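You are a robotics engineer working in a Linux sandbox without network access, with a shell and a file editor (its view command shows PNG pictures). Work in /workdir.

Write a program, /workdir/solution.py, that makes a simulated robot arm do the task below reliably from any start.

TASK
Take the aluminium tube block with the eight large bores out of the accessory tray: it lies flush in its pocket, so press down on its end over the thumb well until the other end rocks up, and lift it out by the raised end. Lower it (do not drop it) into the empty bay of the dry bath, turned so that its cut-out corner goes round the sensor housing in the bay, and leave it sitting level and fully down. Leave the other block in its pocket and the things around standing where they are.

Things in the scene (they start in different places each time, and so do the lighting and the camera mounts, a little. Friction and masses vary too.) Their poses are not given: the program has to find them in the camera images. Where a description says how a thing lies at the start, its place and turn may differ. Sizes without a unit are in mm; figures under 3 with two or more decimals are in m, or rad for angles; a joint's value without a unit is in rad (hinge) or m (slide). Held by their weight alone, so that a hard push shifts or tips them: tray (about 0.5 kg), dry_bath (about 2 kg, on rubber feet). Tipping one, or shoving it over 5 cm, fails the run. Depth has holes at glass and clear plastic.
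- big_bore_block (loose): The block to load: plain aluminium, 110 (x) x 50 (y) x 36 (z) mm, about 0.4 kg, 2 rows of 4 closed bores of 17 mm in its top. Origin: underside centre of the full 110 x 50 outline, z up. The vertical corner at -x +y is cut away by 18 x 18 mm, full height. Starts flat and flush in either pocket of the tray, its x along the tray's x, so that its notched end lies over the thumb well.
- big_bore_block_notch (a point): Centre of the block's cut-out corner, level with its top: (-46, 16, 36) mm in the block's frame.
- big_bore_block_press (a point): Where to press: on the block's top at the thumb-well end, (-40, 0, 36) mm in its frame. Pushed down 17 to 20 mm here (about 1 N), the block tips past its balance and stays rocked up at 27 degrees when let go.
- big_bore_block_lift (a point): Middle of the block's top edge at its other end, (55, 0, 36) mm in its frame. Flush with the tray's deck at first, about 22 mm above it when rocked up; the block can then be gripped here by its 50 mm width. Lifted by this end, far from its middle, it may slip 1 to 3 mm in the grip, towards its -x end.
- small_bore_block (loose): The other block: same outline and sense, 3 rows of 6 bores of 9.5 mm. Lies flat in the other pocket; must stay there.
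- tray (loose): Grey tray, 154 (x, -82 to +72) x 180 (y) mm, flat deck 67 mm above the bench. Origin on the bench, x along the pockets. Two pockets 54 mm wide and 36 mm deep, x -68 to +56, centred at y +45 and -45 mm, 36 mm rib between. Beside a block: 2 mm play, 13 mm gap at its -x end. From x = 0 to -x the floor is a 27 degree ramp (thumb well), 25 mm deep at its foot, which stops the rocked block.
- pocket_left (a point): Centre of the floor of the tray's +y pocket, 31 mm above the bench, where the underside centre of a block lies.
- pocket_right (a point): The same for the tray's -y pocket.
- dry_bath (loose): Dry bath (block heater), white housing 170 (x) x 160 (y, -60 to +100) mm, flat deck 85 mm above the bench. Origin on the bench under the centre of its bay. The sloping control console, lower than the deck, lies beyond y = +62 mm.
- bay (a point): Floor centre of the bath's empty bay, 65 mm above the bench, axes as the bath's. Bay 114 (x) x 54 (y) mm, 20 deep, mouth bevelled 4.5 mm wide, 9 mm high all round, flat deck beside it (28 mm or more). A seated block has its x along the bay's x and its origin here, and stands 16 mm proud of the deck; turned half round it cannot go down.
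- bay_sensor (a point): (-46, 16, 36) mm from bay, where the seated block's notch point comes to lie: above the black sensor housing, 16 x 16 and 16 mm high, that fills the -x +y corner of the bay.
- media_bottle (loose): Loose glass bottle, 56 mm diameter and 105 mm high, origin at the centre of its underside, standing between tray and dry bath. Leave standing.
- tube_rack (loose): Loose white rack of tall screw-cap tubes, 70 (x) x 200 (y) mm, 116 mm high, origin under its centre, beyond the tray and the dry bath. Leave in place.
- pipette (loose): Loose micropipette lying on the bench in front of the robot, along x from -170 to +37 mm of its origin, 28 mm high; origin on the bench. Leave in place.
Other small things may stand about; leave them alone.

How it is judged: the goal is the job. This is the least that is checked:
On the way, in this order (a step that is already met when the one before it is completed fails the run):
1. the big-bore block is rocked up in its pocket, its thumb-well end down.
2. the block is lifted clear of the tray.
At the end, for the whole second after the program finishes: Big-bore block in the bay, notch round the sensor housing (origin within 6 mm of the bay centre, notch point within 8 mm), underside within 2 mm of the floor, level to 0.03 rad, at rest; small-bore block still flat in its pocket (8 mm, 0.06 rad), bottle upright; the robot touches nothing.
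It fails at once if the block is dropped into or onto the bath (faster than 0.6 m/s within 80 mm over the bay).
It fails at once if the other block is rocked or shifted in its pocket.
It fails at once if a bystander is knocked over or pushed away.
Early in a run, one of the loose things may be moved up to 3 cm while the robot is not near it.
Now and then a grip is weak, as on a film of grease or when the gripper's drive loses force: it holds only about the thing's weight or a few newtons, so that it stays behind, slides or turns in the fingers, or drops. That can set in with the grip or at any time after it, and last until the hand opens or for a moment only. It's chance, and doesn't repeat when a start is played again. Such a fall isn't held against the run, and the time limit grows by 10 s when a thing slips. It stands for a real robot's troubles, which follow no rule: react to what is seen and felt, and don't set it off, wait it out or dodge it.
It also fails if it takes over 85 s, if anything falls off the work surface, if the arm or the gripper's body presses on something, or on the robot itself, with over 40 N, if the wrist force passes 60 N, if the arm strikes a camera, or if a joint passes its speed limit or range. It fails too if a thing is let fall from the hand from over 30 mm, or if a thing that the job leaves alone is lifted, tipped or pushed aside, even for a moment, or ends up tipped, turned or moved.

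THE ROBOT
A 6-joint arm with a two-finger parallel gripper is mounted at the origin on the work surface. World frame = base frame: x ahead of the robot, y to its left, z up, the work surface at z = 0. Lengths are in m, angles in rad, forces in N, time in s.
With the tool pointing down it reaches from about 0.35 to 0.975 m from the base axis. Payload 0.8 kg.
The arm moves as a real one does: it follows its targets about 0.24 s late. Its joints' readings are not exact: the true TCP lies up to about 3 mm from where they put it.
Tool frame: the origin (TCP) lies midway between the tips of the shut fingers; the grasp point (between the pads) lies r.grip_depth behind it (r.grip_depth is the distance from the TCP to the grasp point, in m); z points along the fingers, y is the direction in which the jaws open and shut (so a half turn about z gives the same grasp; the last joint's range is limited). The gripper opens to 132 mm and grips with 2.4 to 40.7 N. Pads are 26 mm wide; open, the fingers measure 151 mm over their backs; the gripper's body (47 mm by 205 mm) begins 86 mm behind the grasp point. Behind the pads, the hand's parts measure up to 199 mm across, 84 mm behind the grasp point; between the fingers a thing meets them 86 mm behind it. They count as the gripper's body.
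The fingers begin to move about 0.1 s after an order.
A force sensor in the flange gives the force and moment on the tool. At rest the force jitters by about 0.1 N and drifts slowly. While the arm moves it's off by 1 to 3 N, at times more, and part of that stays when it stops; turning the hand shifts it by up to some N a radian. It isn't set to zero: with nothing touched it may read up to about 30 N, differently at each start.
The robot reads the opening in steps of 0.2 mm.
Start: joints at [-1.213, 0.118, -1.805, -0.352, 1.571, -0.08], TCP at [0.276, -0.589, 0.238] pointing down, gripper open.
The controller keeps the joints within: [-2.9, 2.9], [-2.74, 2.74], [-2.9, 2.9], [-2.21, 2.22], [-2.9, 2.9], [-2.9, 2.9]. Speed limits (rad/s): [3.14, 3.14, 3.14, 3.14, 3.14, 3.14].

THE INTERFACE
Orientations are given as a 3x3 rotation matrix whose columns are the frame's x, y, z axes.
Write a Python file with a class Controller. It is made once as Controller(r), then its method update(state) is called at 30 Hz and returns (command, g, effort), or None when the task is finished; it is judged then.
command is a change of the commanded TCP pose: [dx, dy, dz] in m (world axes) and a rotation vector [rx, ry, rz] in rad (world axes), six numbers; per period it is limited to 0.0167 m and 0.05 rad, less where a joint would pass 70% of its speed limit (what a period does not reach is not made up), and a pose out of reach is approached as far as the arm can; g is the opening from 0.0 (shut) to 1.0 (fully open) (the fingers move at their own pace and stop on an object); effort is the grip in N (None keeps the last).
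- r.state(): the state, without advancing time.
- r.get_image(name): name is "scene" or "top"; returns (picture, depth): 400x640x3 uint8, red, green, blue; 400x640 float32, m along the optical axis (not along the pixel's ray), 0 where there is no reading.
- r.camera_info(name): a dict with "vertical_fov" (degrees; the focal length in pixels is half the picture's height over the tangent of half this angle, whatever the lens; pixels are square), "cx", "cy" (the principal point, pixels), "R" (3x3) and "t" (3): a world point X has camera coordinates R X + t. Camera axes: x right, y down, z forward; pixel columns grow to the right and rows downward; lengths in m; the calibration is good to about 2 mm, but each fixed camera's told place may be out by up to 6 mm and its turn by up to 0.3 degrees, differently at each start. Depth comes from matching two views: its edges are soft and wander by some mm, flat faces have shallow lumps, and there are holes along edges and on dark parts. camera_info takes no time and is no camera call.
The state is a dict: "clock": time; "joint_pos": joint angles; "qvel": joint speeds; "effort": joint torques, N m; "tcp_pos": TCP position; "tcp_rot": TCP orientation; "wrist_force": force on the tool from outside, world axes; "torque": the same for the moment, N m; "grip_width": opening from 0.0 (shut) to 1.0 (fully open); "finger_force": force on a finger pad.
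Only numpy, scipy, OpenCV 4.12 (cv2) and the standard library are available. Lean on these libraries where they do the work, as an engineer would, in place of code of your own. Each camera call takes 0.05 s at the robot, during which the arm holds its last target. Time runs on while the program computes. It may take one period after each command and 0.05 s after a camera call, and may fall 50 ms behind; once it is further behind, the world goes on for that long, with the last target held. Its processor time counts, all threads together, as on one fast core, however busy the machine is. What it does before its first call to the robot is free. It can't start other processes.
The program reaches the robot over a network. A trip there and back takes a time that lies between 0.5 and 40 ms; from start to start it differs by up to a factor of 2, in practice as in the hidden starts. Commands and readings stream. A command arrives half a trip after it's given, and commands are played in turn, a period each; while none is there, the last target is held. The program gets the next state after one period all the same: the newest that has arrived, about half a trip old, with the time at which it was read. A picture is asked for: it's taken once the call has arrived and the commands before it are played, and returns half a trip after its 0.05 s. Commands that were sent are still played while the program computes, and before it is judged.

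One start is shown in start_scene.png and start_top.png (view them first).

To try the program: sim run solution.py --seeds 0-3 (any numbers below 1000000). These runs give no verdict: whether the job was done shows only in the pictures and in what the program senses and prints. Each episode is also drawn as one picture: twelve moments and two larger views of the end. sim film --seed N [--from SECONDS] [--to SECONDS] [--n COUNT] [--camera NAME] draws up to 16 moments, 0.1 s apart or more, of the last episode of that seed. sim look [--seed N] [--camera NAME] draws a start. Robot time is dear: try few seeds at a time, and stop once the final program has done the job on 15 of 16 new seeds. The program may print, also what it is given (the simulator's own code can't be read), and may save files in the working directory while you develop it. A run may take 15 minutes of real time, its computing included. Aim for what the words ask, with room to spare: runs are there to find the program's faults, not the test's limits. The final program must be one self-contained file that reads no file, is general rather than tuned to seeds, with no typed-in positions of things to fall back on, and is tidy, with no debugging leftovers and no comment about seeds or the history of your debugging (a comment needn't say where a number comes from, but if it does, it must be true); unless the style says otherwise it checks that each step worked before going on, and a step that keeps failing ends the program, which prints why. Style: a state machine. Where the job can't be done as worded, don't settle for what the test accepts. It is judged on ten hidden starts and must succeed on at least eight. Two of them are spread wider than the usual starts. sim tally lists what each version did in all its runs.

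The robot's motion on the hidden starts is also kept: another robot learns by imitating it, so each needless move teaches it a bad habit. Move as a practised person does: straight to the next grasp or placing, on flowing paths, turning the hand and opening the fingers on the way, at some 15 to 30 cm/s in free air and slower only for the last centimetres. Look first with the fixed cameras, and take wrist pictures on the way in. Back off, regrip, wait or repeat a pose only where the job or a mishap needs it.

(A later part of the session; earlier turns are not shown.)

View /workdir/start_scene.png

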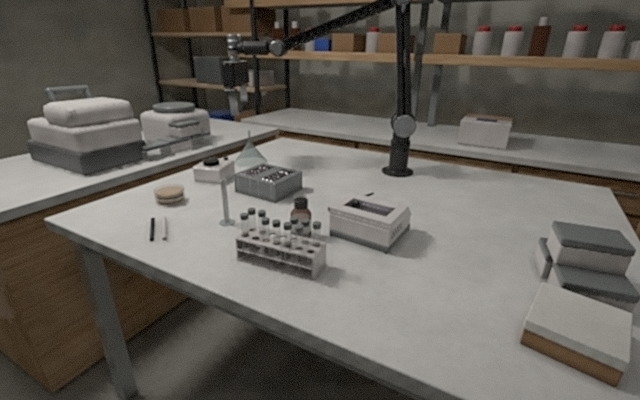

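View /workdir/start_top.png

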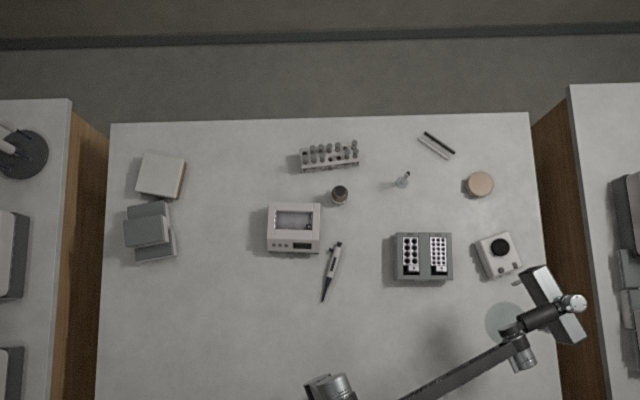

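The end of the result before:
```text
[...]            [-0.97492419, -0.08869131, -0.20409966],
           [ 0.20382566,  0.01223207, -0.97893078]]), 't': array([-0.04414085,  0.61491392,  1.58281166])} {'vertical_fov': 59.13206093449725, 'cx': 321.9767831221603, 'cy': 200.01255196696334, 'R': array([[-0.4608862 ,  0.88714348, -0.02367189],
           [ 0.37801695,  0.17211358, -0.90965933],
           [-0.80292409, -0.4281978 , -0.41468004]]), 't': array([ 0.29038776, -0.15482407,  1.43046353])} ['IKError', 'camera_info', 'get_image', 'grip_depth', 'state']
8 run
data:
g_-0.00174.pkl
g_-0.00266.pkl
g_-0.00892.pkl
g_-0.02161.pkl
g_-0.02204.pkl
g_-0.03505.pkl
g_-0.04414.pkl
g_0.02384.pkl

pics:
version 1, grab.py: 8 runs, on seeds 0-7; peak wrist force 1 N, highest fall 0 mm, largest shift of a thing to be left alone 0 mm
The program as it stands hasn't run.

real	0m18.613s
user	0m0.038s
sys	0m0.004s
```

```bash
cd /workdir; i=0; for k in -0.00892 0.02384 -0.02204 -0.00266 -0.03505 -0.00174 -0.02161 -0.04414; do mv data/g_$k.pkl data/s$i.pkl; i=$((i+1)); done
cat > util.py <<'E'
import numpy as np, pickle, cv2
def load(i): return pickle.load(open(f'data/s{i}.pkl','rb'))
def cloud(d,info):
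    f=200/np.tan(np.radians(info['vertical_fov'])/2)
    v,u=np.mgrid[:400,:640]
    P=np.stack([(u-info['cx'])/f*d,(v-info['cy'])/f*d,d],-1)
    return (P-info['t'])@info['R']
E
python3 -c "
from util import *
ims=[load(i)['top'][0][0] for i in range(8)]
cv2.imwrite('pics/a.png',np.vstack([np.hstack(ims[i:i+2]) for i in range(0,8,2)])[:,:,::-1])
ims=[load(i)['scene'][0][0] for i in range(8)]
cv2.imwrite('pics/b.png',np.vstack([np.hstack(ims[i:i+2]) for i in range(0,8,2)])[:,:,::-1])
d=load(0)
for c in ('top','scene'): print(-d[c+'_info']['R'].T@d[c+'_info']['t'])
im=np.mean([a[0] for a in d['top']],0).astype(np.uint8)
z=cloud(d['top'][0][1],d['top_info'])[...,2]
z2=cloud(d['top'][1][1],d['top_info'])[...,2]
cm=lambda z:cv2.applyColorMap(np.clip((z+.01)/.12*255,0,255).astype(np.uint8),cv2.COLORMAP_TURBO)
o=np.vstack([a[190:295,250:470] for a in (d['top'][0][0][...,::-1],im[...,::-1],cm(z),cm(z2))])
cv2.imwrite('pics/c.png',cv2.resize(o,None,fx=4,fy=4,interpolation=cv2.INTER_NEAREST))
"; python3 -c "import matplotlib, mujoco"
```

View /workdir/pics/a.png

View /workdir/pics/b.png

View /workdir/pics/c.png

```text
[ 0.30011907 -0.01018583  1.67076749]
[1.34858875 0.39700439 0.49710184]
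Traceback (most recent call last):
  File "<string>", line 1, in <module>
    import matplotlib, mujoco
ModuleNotFoundError: No module named 'matplotlib'
```

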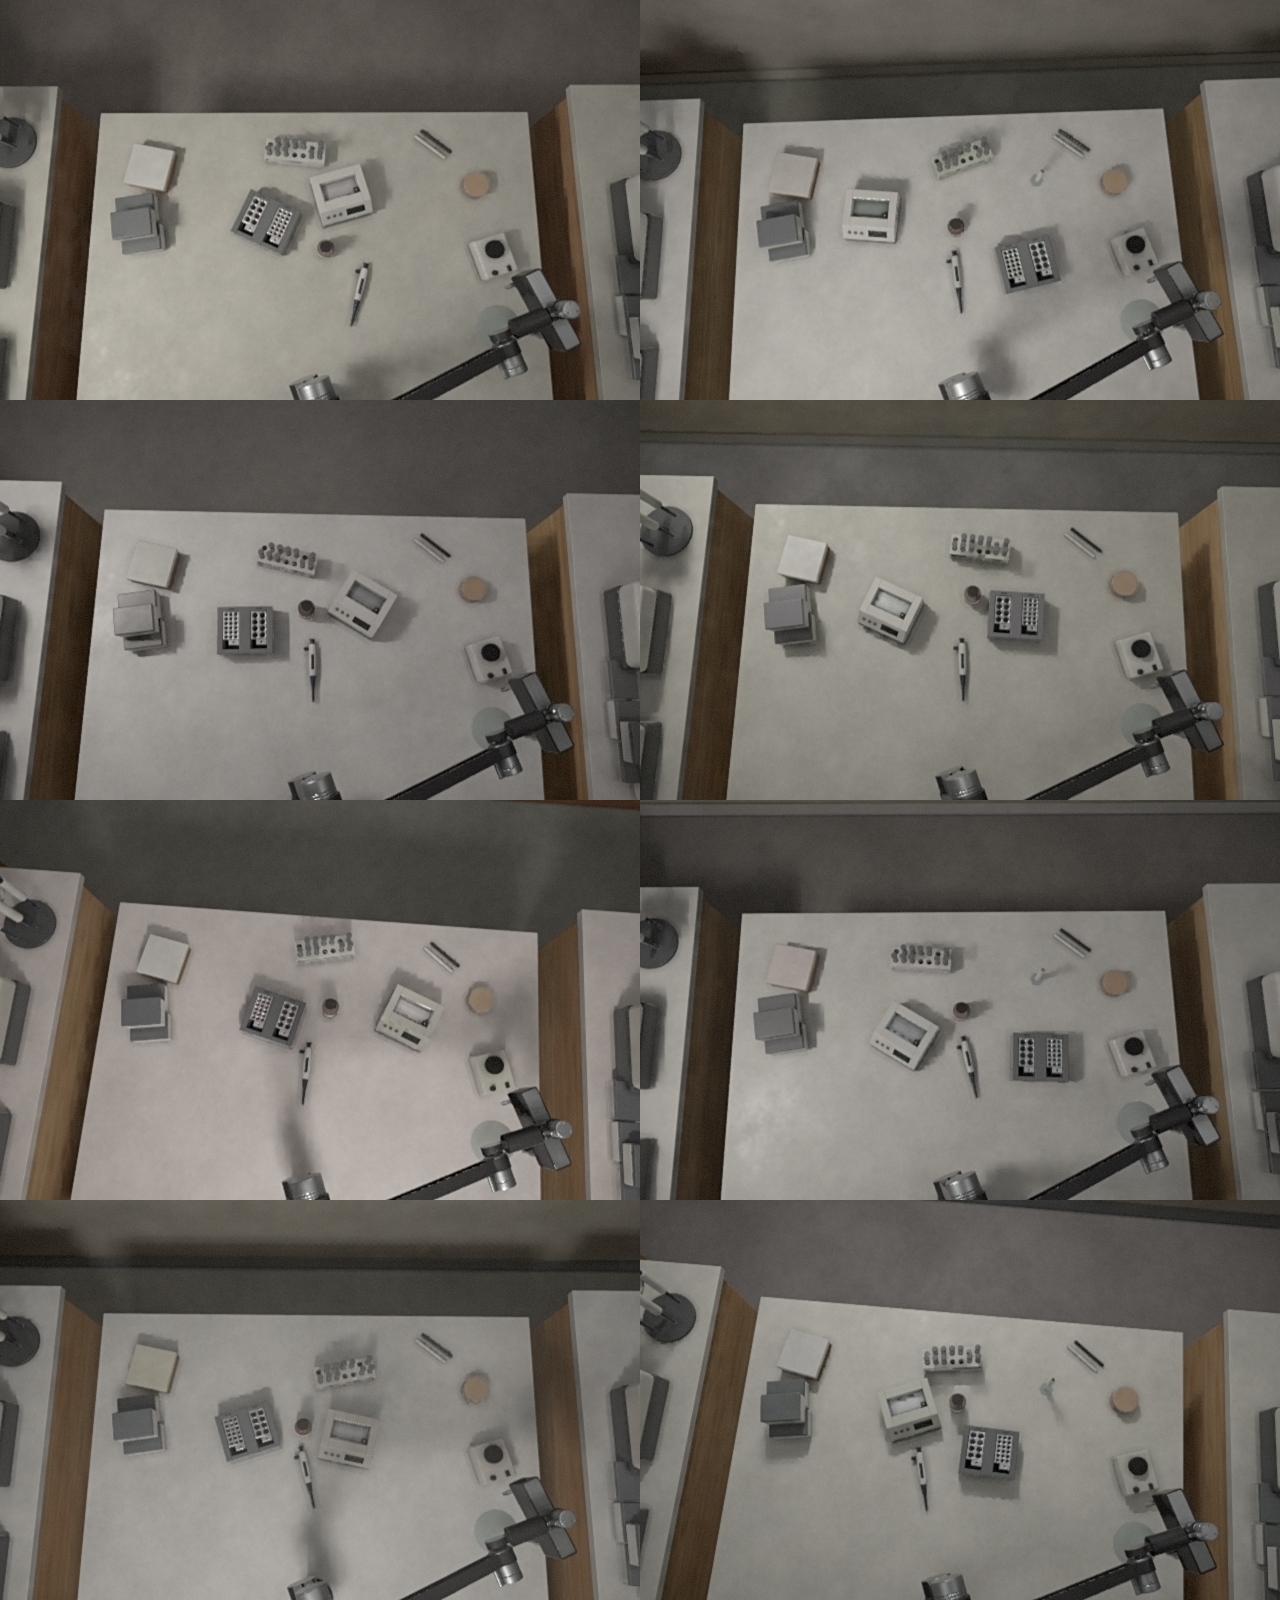

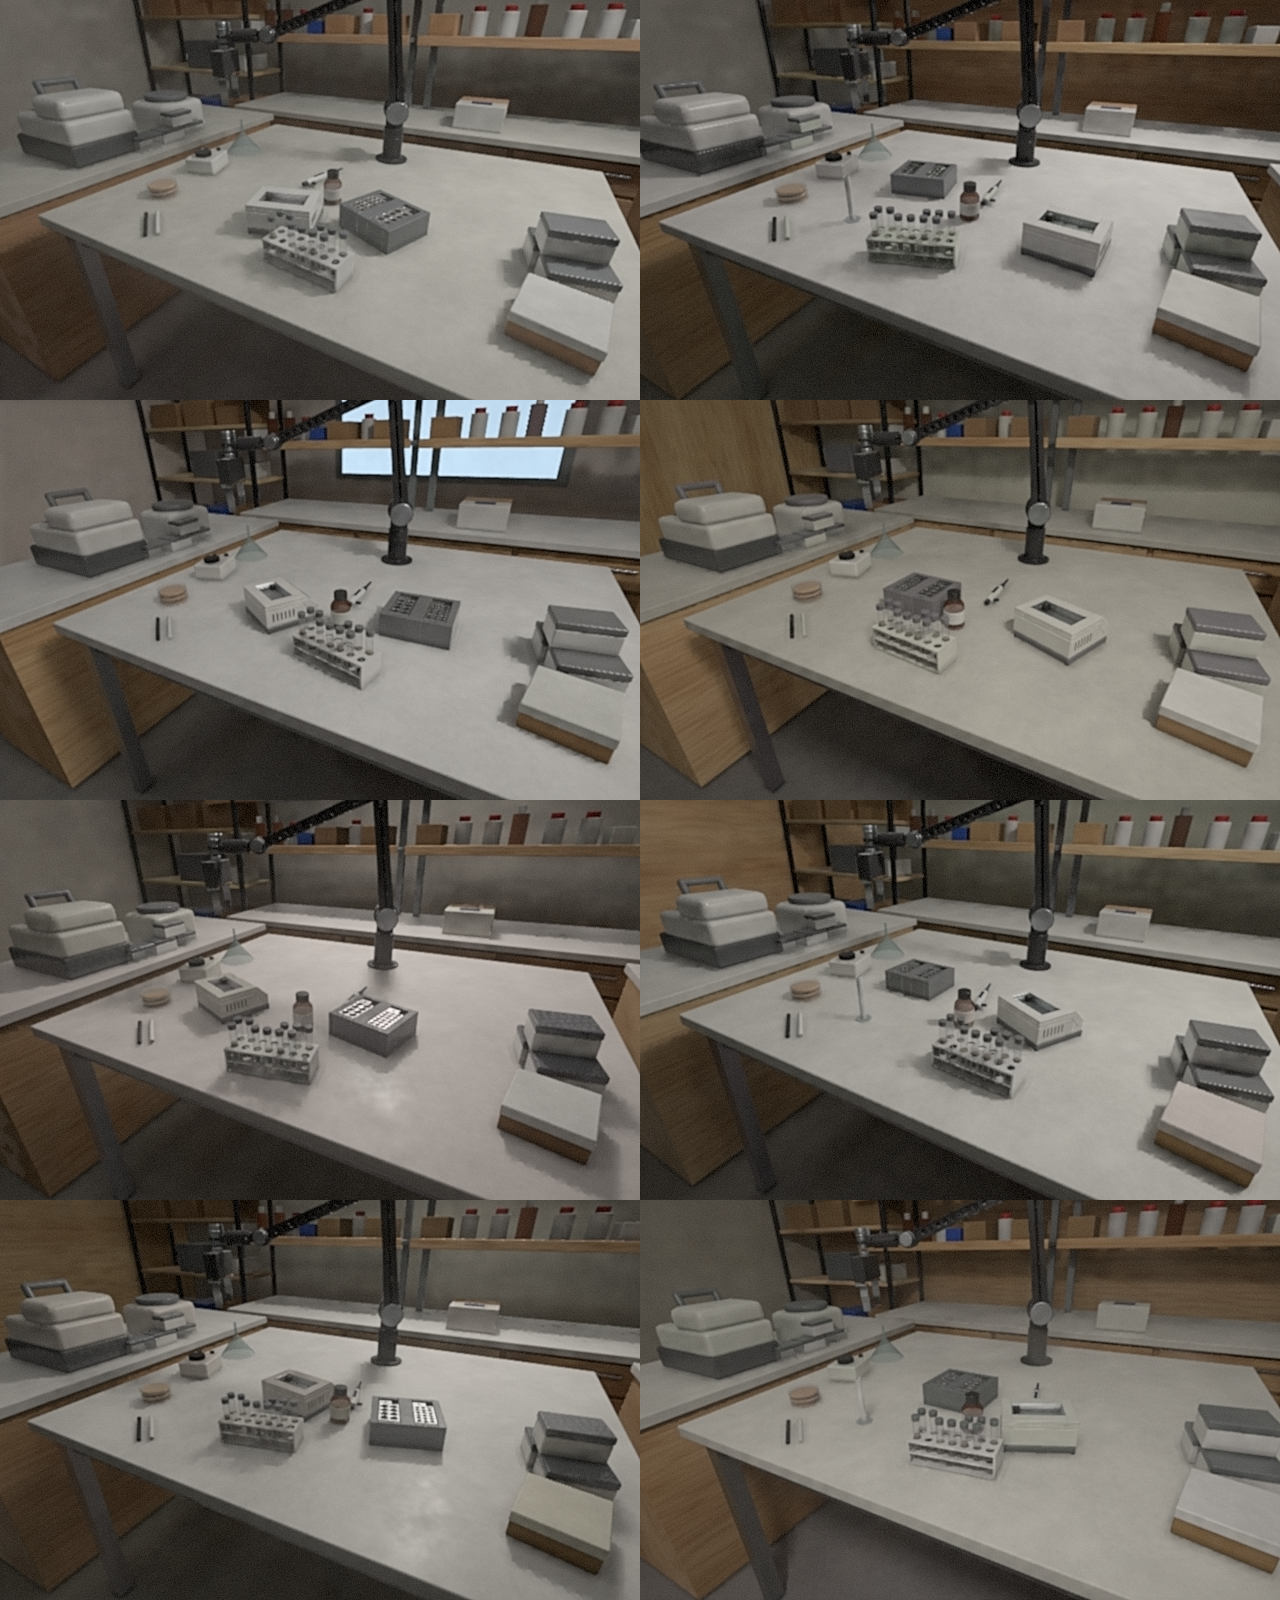

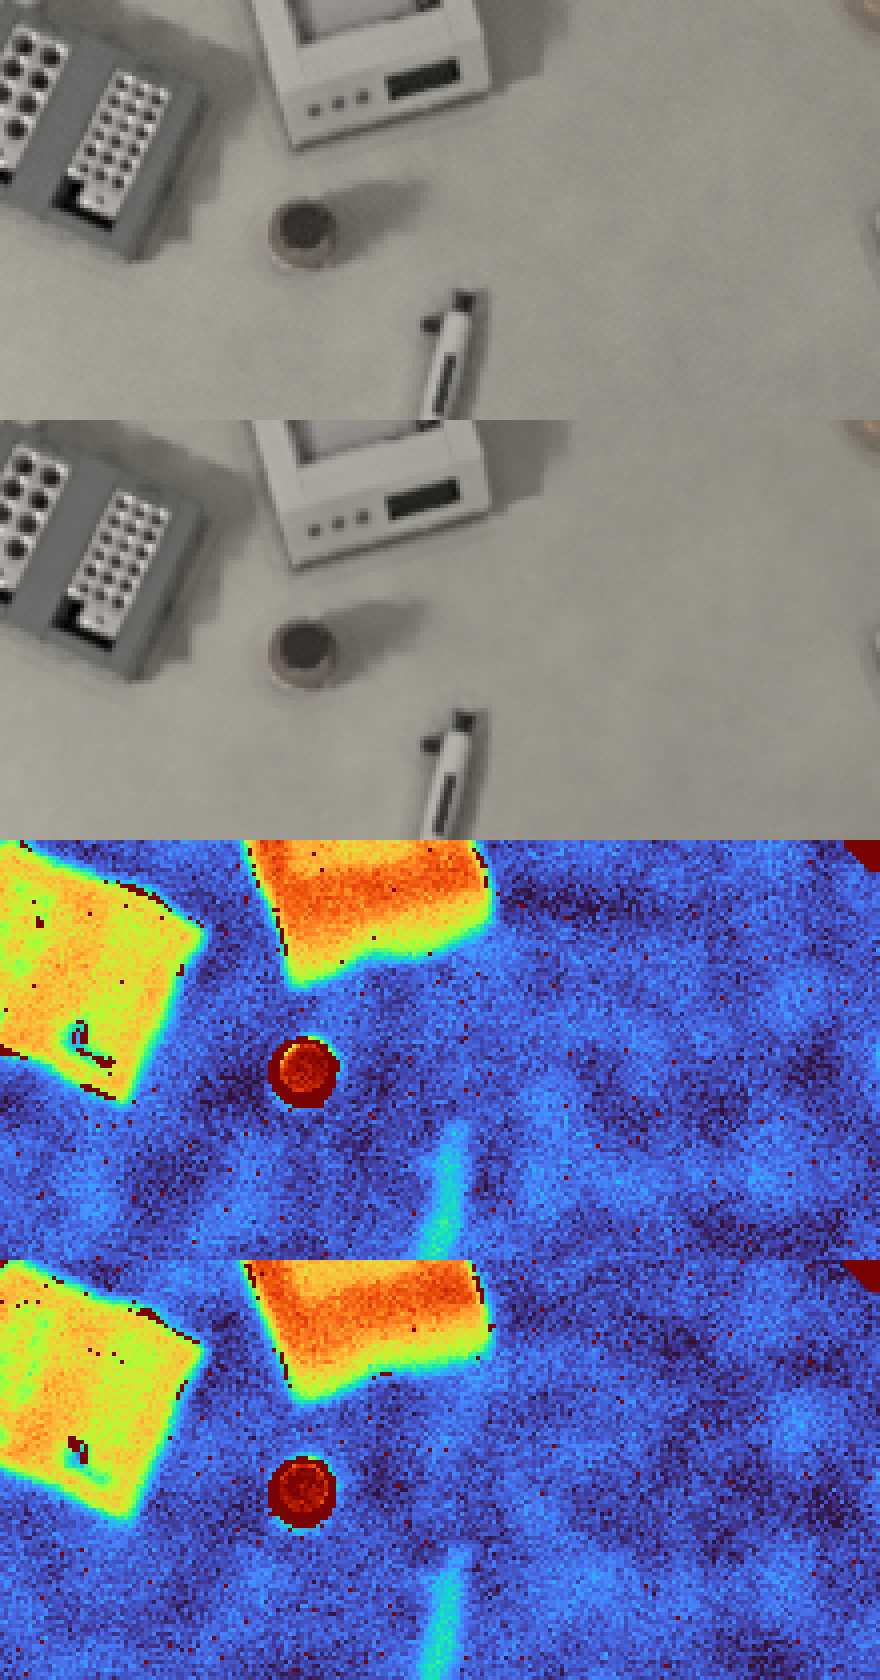

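```bash
cd /workdir; cat >> util.py <<'E'
def proj(X,info):
    f=200/np.tan(np.radians(info['vertical_fov'])/2)
    c=X@info['R'].T+info['t']
    return np.stack([c[...,0]/c[...,2]*f+info['cx'],c[...,1]/c[...,2]*f+info['cy']],-1)
def rect(im,info,pose,z,half=.12,res=.0005,interp=cv2.INTER_CUBIC):
    g=np.arange(-half,half,res)+res/2
    x,y=np.meshgrid(g,-g)
    c,s=np.cos(pose[2]),np.sin(pose[2])
    uv=proj(np.stack([pose[0]+c*x-s*y,pose[1]+s*x+c*y,0*x+z],-1),info).astype(np.float32)
    return cv2.remap(im,uv[...,0],uv[...,1],interp)
E
cat > t1.py <<'E'
from util import *
rows=[]
for i in range(8):
    d=load(i); info=d['top_info']
    D=np.array([a[1] for a in d['top']]); n=(D>0).sum(0); D=D.sum(0)/np.maximum(n,1)
    P=cloud(D,info); im=np.mean([a[0] for a in d['top']],0).astype(np.float32)
    for c in ('top','scene'):
        DD=np.array([a[1] for a in d[c]]); nn=(DD>0).sum(0); DD=DD.sum(0)/np.maximum(nn,1)
        Q=cloud(DD,d[c+'_info'])
        m=(nn>0)&(abs(Q[...,2])<.015)&(Q[...,0]>.2)&(Q[...,0]<.9)&(abs(Q[...,1])<.55)
        q=Q[m];A=np.c_[q[:,0]-.55,q[:,1],np.ones(len(q))];co=np.linalg.lstsq(A,q[:,2],rcond=None)[0]
        print(i,c,'plane',np.round(co*1000,1),np.std(q[:,2]-A@co))
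    m=((n>0)&(P[...,2]>.04)&(P[...,2]<.1)&(abs(P[...,1])<.6)).astype(np.uint8)
    k,lab,st,_=cv2.connectedComponentsWithStats(cv2.morphologyEx(m,cv2.MORPH_OPEN,np.ones((5,5))))
    row=[]
    for j in range(1,k):
        q=P[lab==j]
        (cx,cy),(w,h),a=cv2.minAreaRect((q[:,:2]*1000).astype(np.float32))
        if min(w,h)>130 and abs(cy)<400:
            print('   ',np.round([cx,cy,w,h,a,np.median(q[:,2])*1000]))
            row.append(rect(im,info,(cx/1e3,cy/1e3,np.radians(a)),np.median(q[:,2]),res=.0006))
    while len(row)<2: row.append(row[0]*0)
    rows.append(np.hstack(row[:2]))
cv2.imwrite('pics/a.png',np.clip(np.vstack([np.hstack(rows[i:i+2]) for i in range(0,8,2)])*1.3,0,255)[:,:,::-1].astype(np.uint8))
E
python3 t1.py
```

View /workdir/pics/a.png

```text
0 top plane [1.1 1.3 1.6] 0.003531688745109934
0 scene plane [-3.5  3.8  3.2] 0.0019893389345250778
    [652. -86. 171. 183.  15.  76.]
    [562. 163. 188. 165.  67.  62.]
1 top plane [-1.9  2.9 -1.5] 0.0037468482738847266
1 scene plane [ 0.6  1.1 -2.9] 0.003082008220004348
    [588. 297. 183. 168.  86.  75.]
    [ 404. -212.  158.  185.   12.   58.]
2 top plane [2.8 0.9 1.9] 0.0036878002369993357
2 scene plane [-0.6  4.6 -4.9] 0.003245582257532122
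    [ 626. -160.  174.  178.   57.   77.]
    [530. 230. 161. 185.   3.  62.]
3 top plane [-0.3 -2.8  9.8] 0.0028862021500586834
3 scene plane [ 1.6 -1.2 -3.4] 0.003024657574311243
    [573. 244. 183. 175.  65.  84.]
    [ 565. -182.  192.  165.   87.   70.]
4 top plane [ 0.6  1.  -1.1] 0.0036744490782666265
4 scene plane [-2.9 -0.7  7.5] 0.001666554946486045
    [ 596. -298.  180.  175.   68.   74.]
    [566. 159. 191. 160.  77.  59.]
5 top plane [-1.   1.  -1.5] 0.003632798474728541
5 scene plane [-2.1 -2.5  3.5] 0.0021634229806669746
    [509. 172. 183. 163.  59.  75.]
    [ 427. -272.  186.  161.   87.   60.]
6 top plane [ 1.8 -1.7 -2.1] 0.00372537466446657
6 scene plane [2.  1.4 0.7] 0.0023003697131002035
    [529. 220. 159. 184.  20.  58.]
    [ 513. -116.  178.  165.   79.   74.]
7 top plane [ 4.4 -0.9 -5.6] 0.0040445870451608764
7 scene plane [-1.7  0.8  5.3] 0.001798325230258801
    [587. 176. 168. 177.  23.  70.]
    [471. -99. 182. 161.  88.  54.]
```

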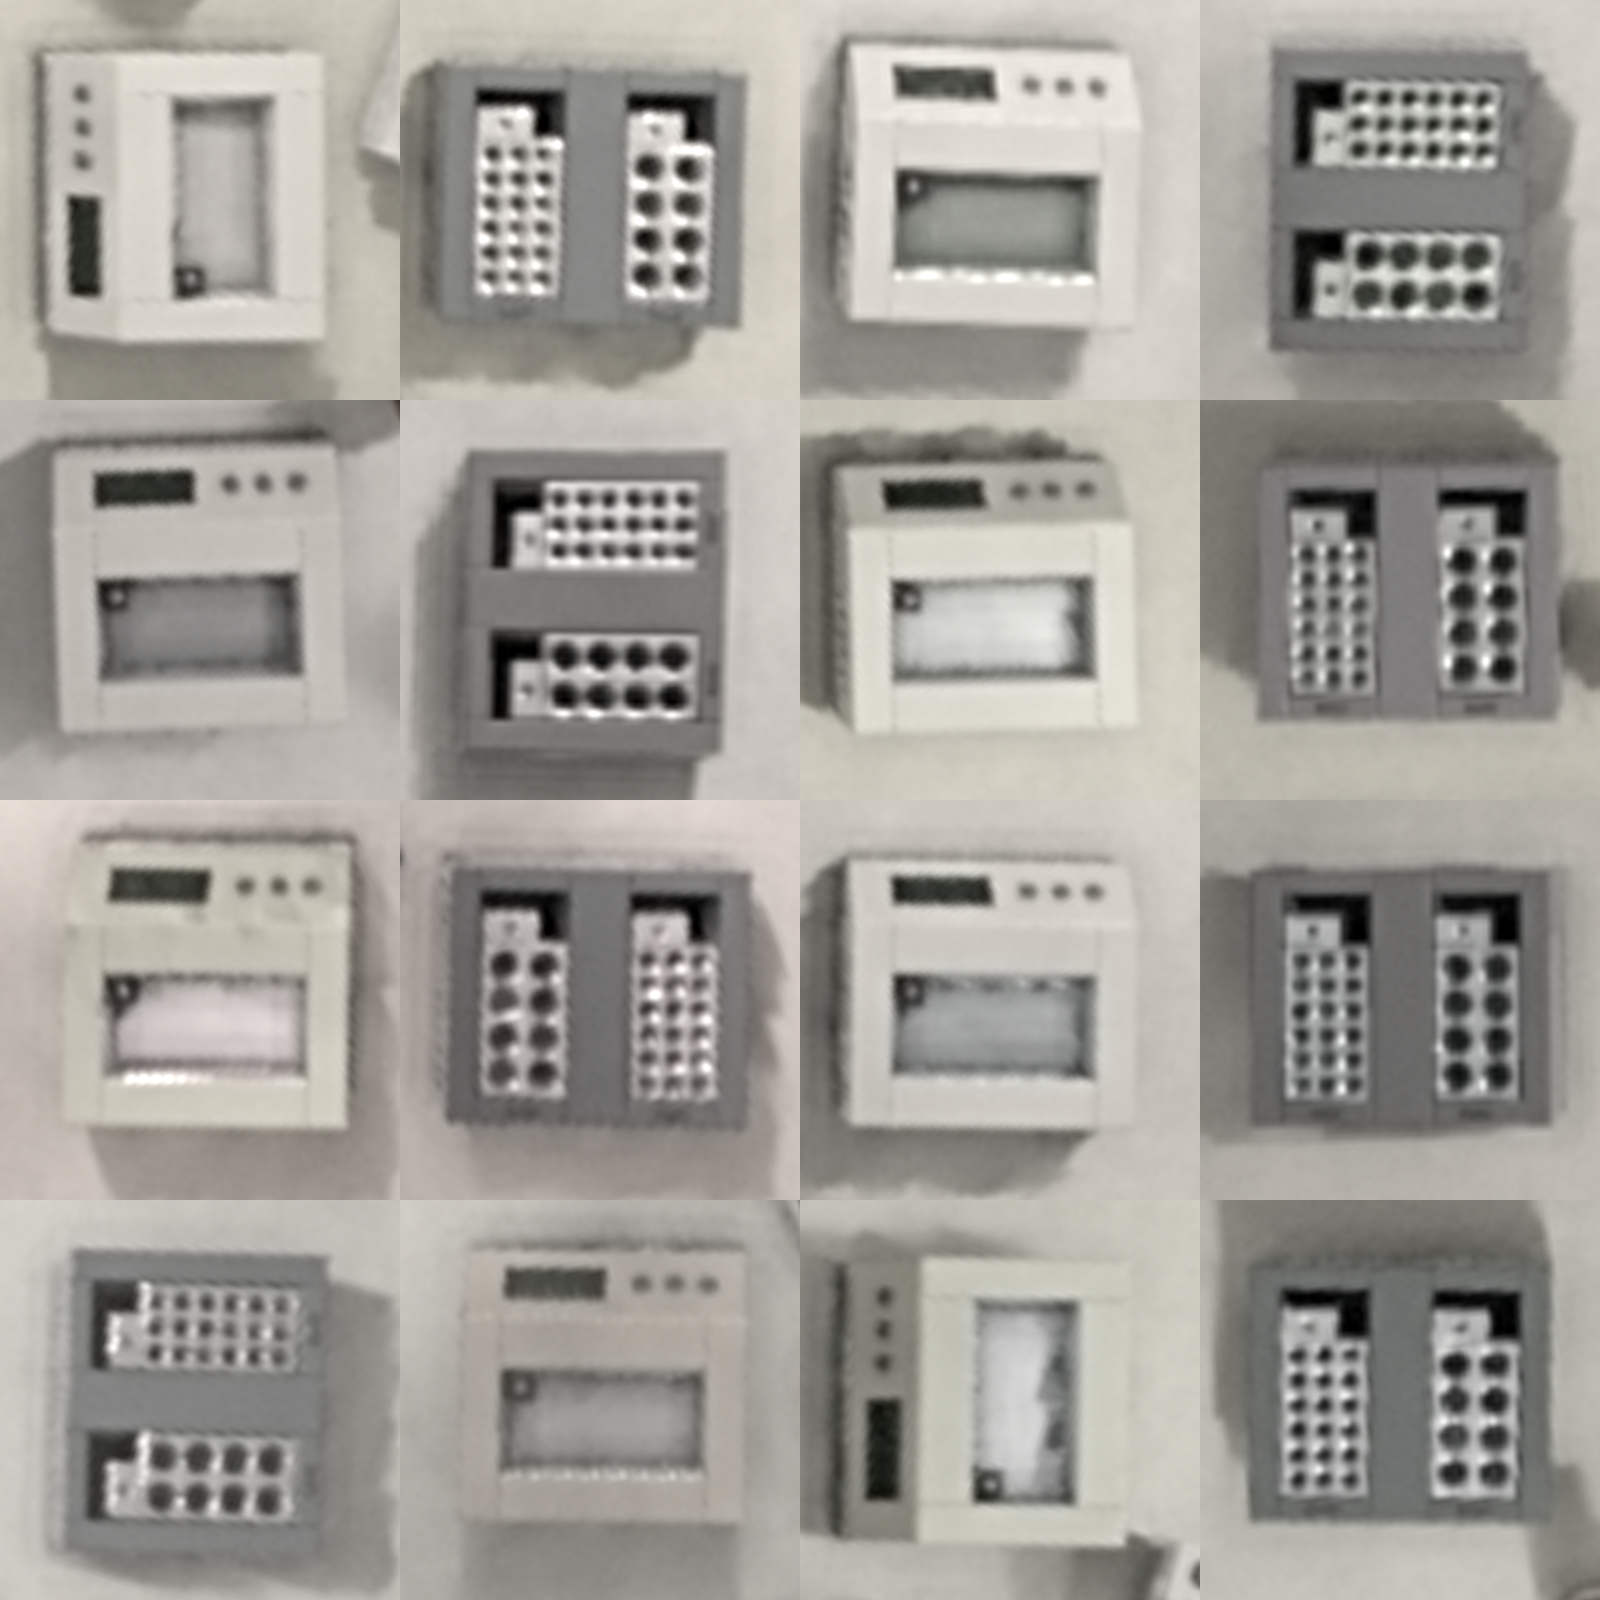

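```bash
cd /workdir; cat > ident.py <<'E'
import numpy as np, pickle
from scipy.spatial.transform import Rotation as Ro
def ori(yaw,pitch=0,roll=0): return (Ro.from_euler('ZYX',[yaw,pitch,roll])*Ro.from_euler('x',np.pi)).as_matrix()
class Controller:
    def __init__(s, r):
        s.r=r; s.log=[]; s.pics=[]; s.g=1.; s.gen=s.run(); st=r.state(); s.p=st['tcp_pos'].copy(); s.R=st['tcp_rot'].copy()
    def snap(s):
        d={'state':s.st}
        for c in ('top','scene'):
            d[c]=[s.r.get_image(c) for _ in range(2)]; d[c+'_info']=s.r.camera_info(c)
        s.pics.append(d)
    def move(s,p,R,T,w=1.):
        n=int(T*30); dp=np.array(p)-s.p; dr=Ro.from_matrix(R@s.R.T).as_rotvec()
        u=np.linspace(0,1,n+1); u=10*u**3-15*u**4+6*u**5
        for d in np.diff(u): yield np.r_[dp*d,dr*d]
        for _ in range(int(w*30)): yield np.zeros(6)
    def run(s):
        for _ in range(20): yield np.zeros(6)
        s.snap()
        for p,R,T,g in [((.5,-.25,.2),ori(0),2.5,0),((.5,.2,.2),ori(0),2.5,0),((.5,.2,.17),ori(0),1,.5),((.55,.25,.2),ori(1.57,.47),2.5,.5),((.55,.25,.2),ori(1.57),1.2,.5),
              ((.88,.25,.36),ori(.31),3,0),((.88,.25,.36),ori(.31),.3,.5),((.88,.25,.36),ori(1.88),2.5,0),((.55,-.25,.22),ori(1.57,.47),3,.4),((.5,0,.25),ori(-1.57,-.5,.3),5,.4),((.5,0,.2),ori(-2.7),2.5,.4)]:
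            s.g=g
            yield from s.move(p,R,T)
            s.snap()
        for k in range(3):
            for sg in (1,-1):
                yield from s.move(s.p+np.eye(3)[k]*.006*sg,s.R,.8,.4)
        pickle.dump((s.log,s.pics),open('data/ident.pkl','wb'))
    def update(s, st):
        s.st=st
        c=next(s.gen,None)
        if c is None: return None
        s.p=s.p+c[:3]; s.R=Ro.from_rotvec(c[3:]).as_matrix()@s.R
        s.log.append(dict(st,cp=s.p,cR=s.R,g=s.g))
        return c,s.g,20.
E
sim run ident.py --seeds 2; ls pics
cat >> util.py <<'E'
def plot(fn,t,panels,W=1600,H=230):
    out=[]
    for name,Y in panels:
        Y=np.array(Y,float).reshape(len(t),-1); im=np.full((H,W,3),255,np.uint8); lo,hi=Y.min(),Y.max()+1e-9
        X=60+(t-t[0])/(t[-1]-t[0])*(W-70)
        for v in np.linspace(lo,hi,5):
            y=int(H-15-(v-lo)/(hi-lo)*(H-30)); cv2.line(im,(60,y),(W,y),(220,)*3); cv2.putText(im,'%.3g'%v,(2,y+4),0,.4,(0,0,0))
        for v in np.arange(np.ceil(t[0]),t[-1],1 if t[-1]-t[0]<30 else 2):
            x=int(60+(v-t[0])/(t[-1]-t[0])*(W-70)); cv2.line(im,(x,0),(x,H),(220,)*3); cv2.putText(im,'%d'%v,(x,H-2),0,.4,(0,0,0))
        for k in range(Y.shape[1]):
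            cv2.polylines(im,[np.c_[X,H-15-(Y[:,k]-lo)/(hi-lo)*(H-30)].astype(np.int32)],False,[(0,0,255),(0,160,0),(255,0,0),(0,0,0),(200,0,200),(0,180,200)][k],1,cv2.LINE_AA)
        cv2.putText(im,name,(70,14),0,.5,(0,0,0)); out.append(im)
    cv2.imwrite(fn,np.vstack(out))
E
cat > t2.py <<'E'
from util import *
from scipy.spatial.transform import Rotation as Ro
log,pics=pickle.load(open('data/ident.pkl','rb'))
G=lambda k:np.array([l[k] for l in log]); t=G('clock')
cp=np.array([np.interp(t-.24,t,G('cp')[:,k]) for k in range(3)]).T
idx=np.clip(np.searchsorted(t,t-.25),0,len(t)-1)
er=Ro.from_matrix(G('tcp_rot')@G('cR')[idx].transpose(0,2,1)).as_rotvec()
plot('pics/a.png',t,[('pos',G('tcp_pos')),('err mm',(G('tcp_pos')-cp)*1e3),('rot err',er),('F',G('wrist_force')),('T',G('torque')),('g',np.c_[G('g'),G('grip_width'),G('finger_force')/20])])
cv2.imwrite('pics/b.png',np.hstack([cv2.resize(pics[i]['scene'][0][0][0:200,220:420,::-1],None,fx=3,fy=3,interpolation=cv2.INTER_CUBIC) for i in (6,7,8)]))
cv2.imwrite('pics/c.png',np.vstack([np.hstack([pics[i]['top'][0][0][60:,:,::-1] for i in range(j,j+3)]) for j in range(0,12,3)]))
E
python3 t2.py
```

View /workdir/pics/a.png

View /workdir/pics/b.png

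View /workdir/pics/c.png

```text
seed 2: stopped at 48.63 s: the program stopped with an error, or used up its computing time (48.63 s)
  peaks (forces smoothed over 0.04 s; joint_speed as a share of its limit): {'wrist_N': 1.71, 'joint_speed': 0.41}
  printed:
    Traceback (most recent call last):
      File "/workdir/ident.py", line 31, in update
        c=next(s.gen,None)
      File "/workdir/ident.py", line 28, in run
        pickle.dump((s.log,s.pics),open('data/ident.pkl','wb'))
        ~~~~~~~~~~~^^^^^^^^^^^^^^^^^^^^^^^^^^^^^^^^^^^^^^^^^^^^
    OSError: [Errno 27] File too large
seed 2 drawn, picture: /workdir/pics/film_9_2.png
1 run
a.png
b.png
c.png
film_9_2.png
Traceback (most recent call last):
  File "/workdir/t2.py", line 3, in <module>
    log,pics=pickle.load(open('data/ident.pkl','rb'))
             ~~~~~~~~~~~^^^^^^^^^^^^^^^^^^^^^^^^^^^^^
_pickle.UnpicklingError: pickle data was truncated
```

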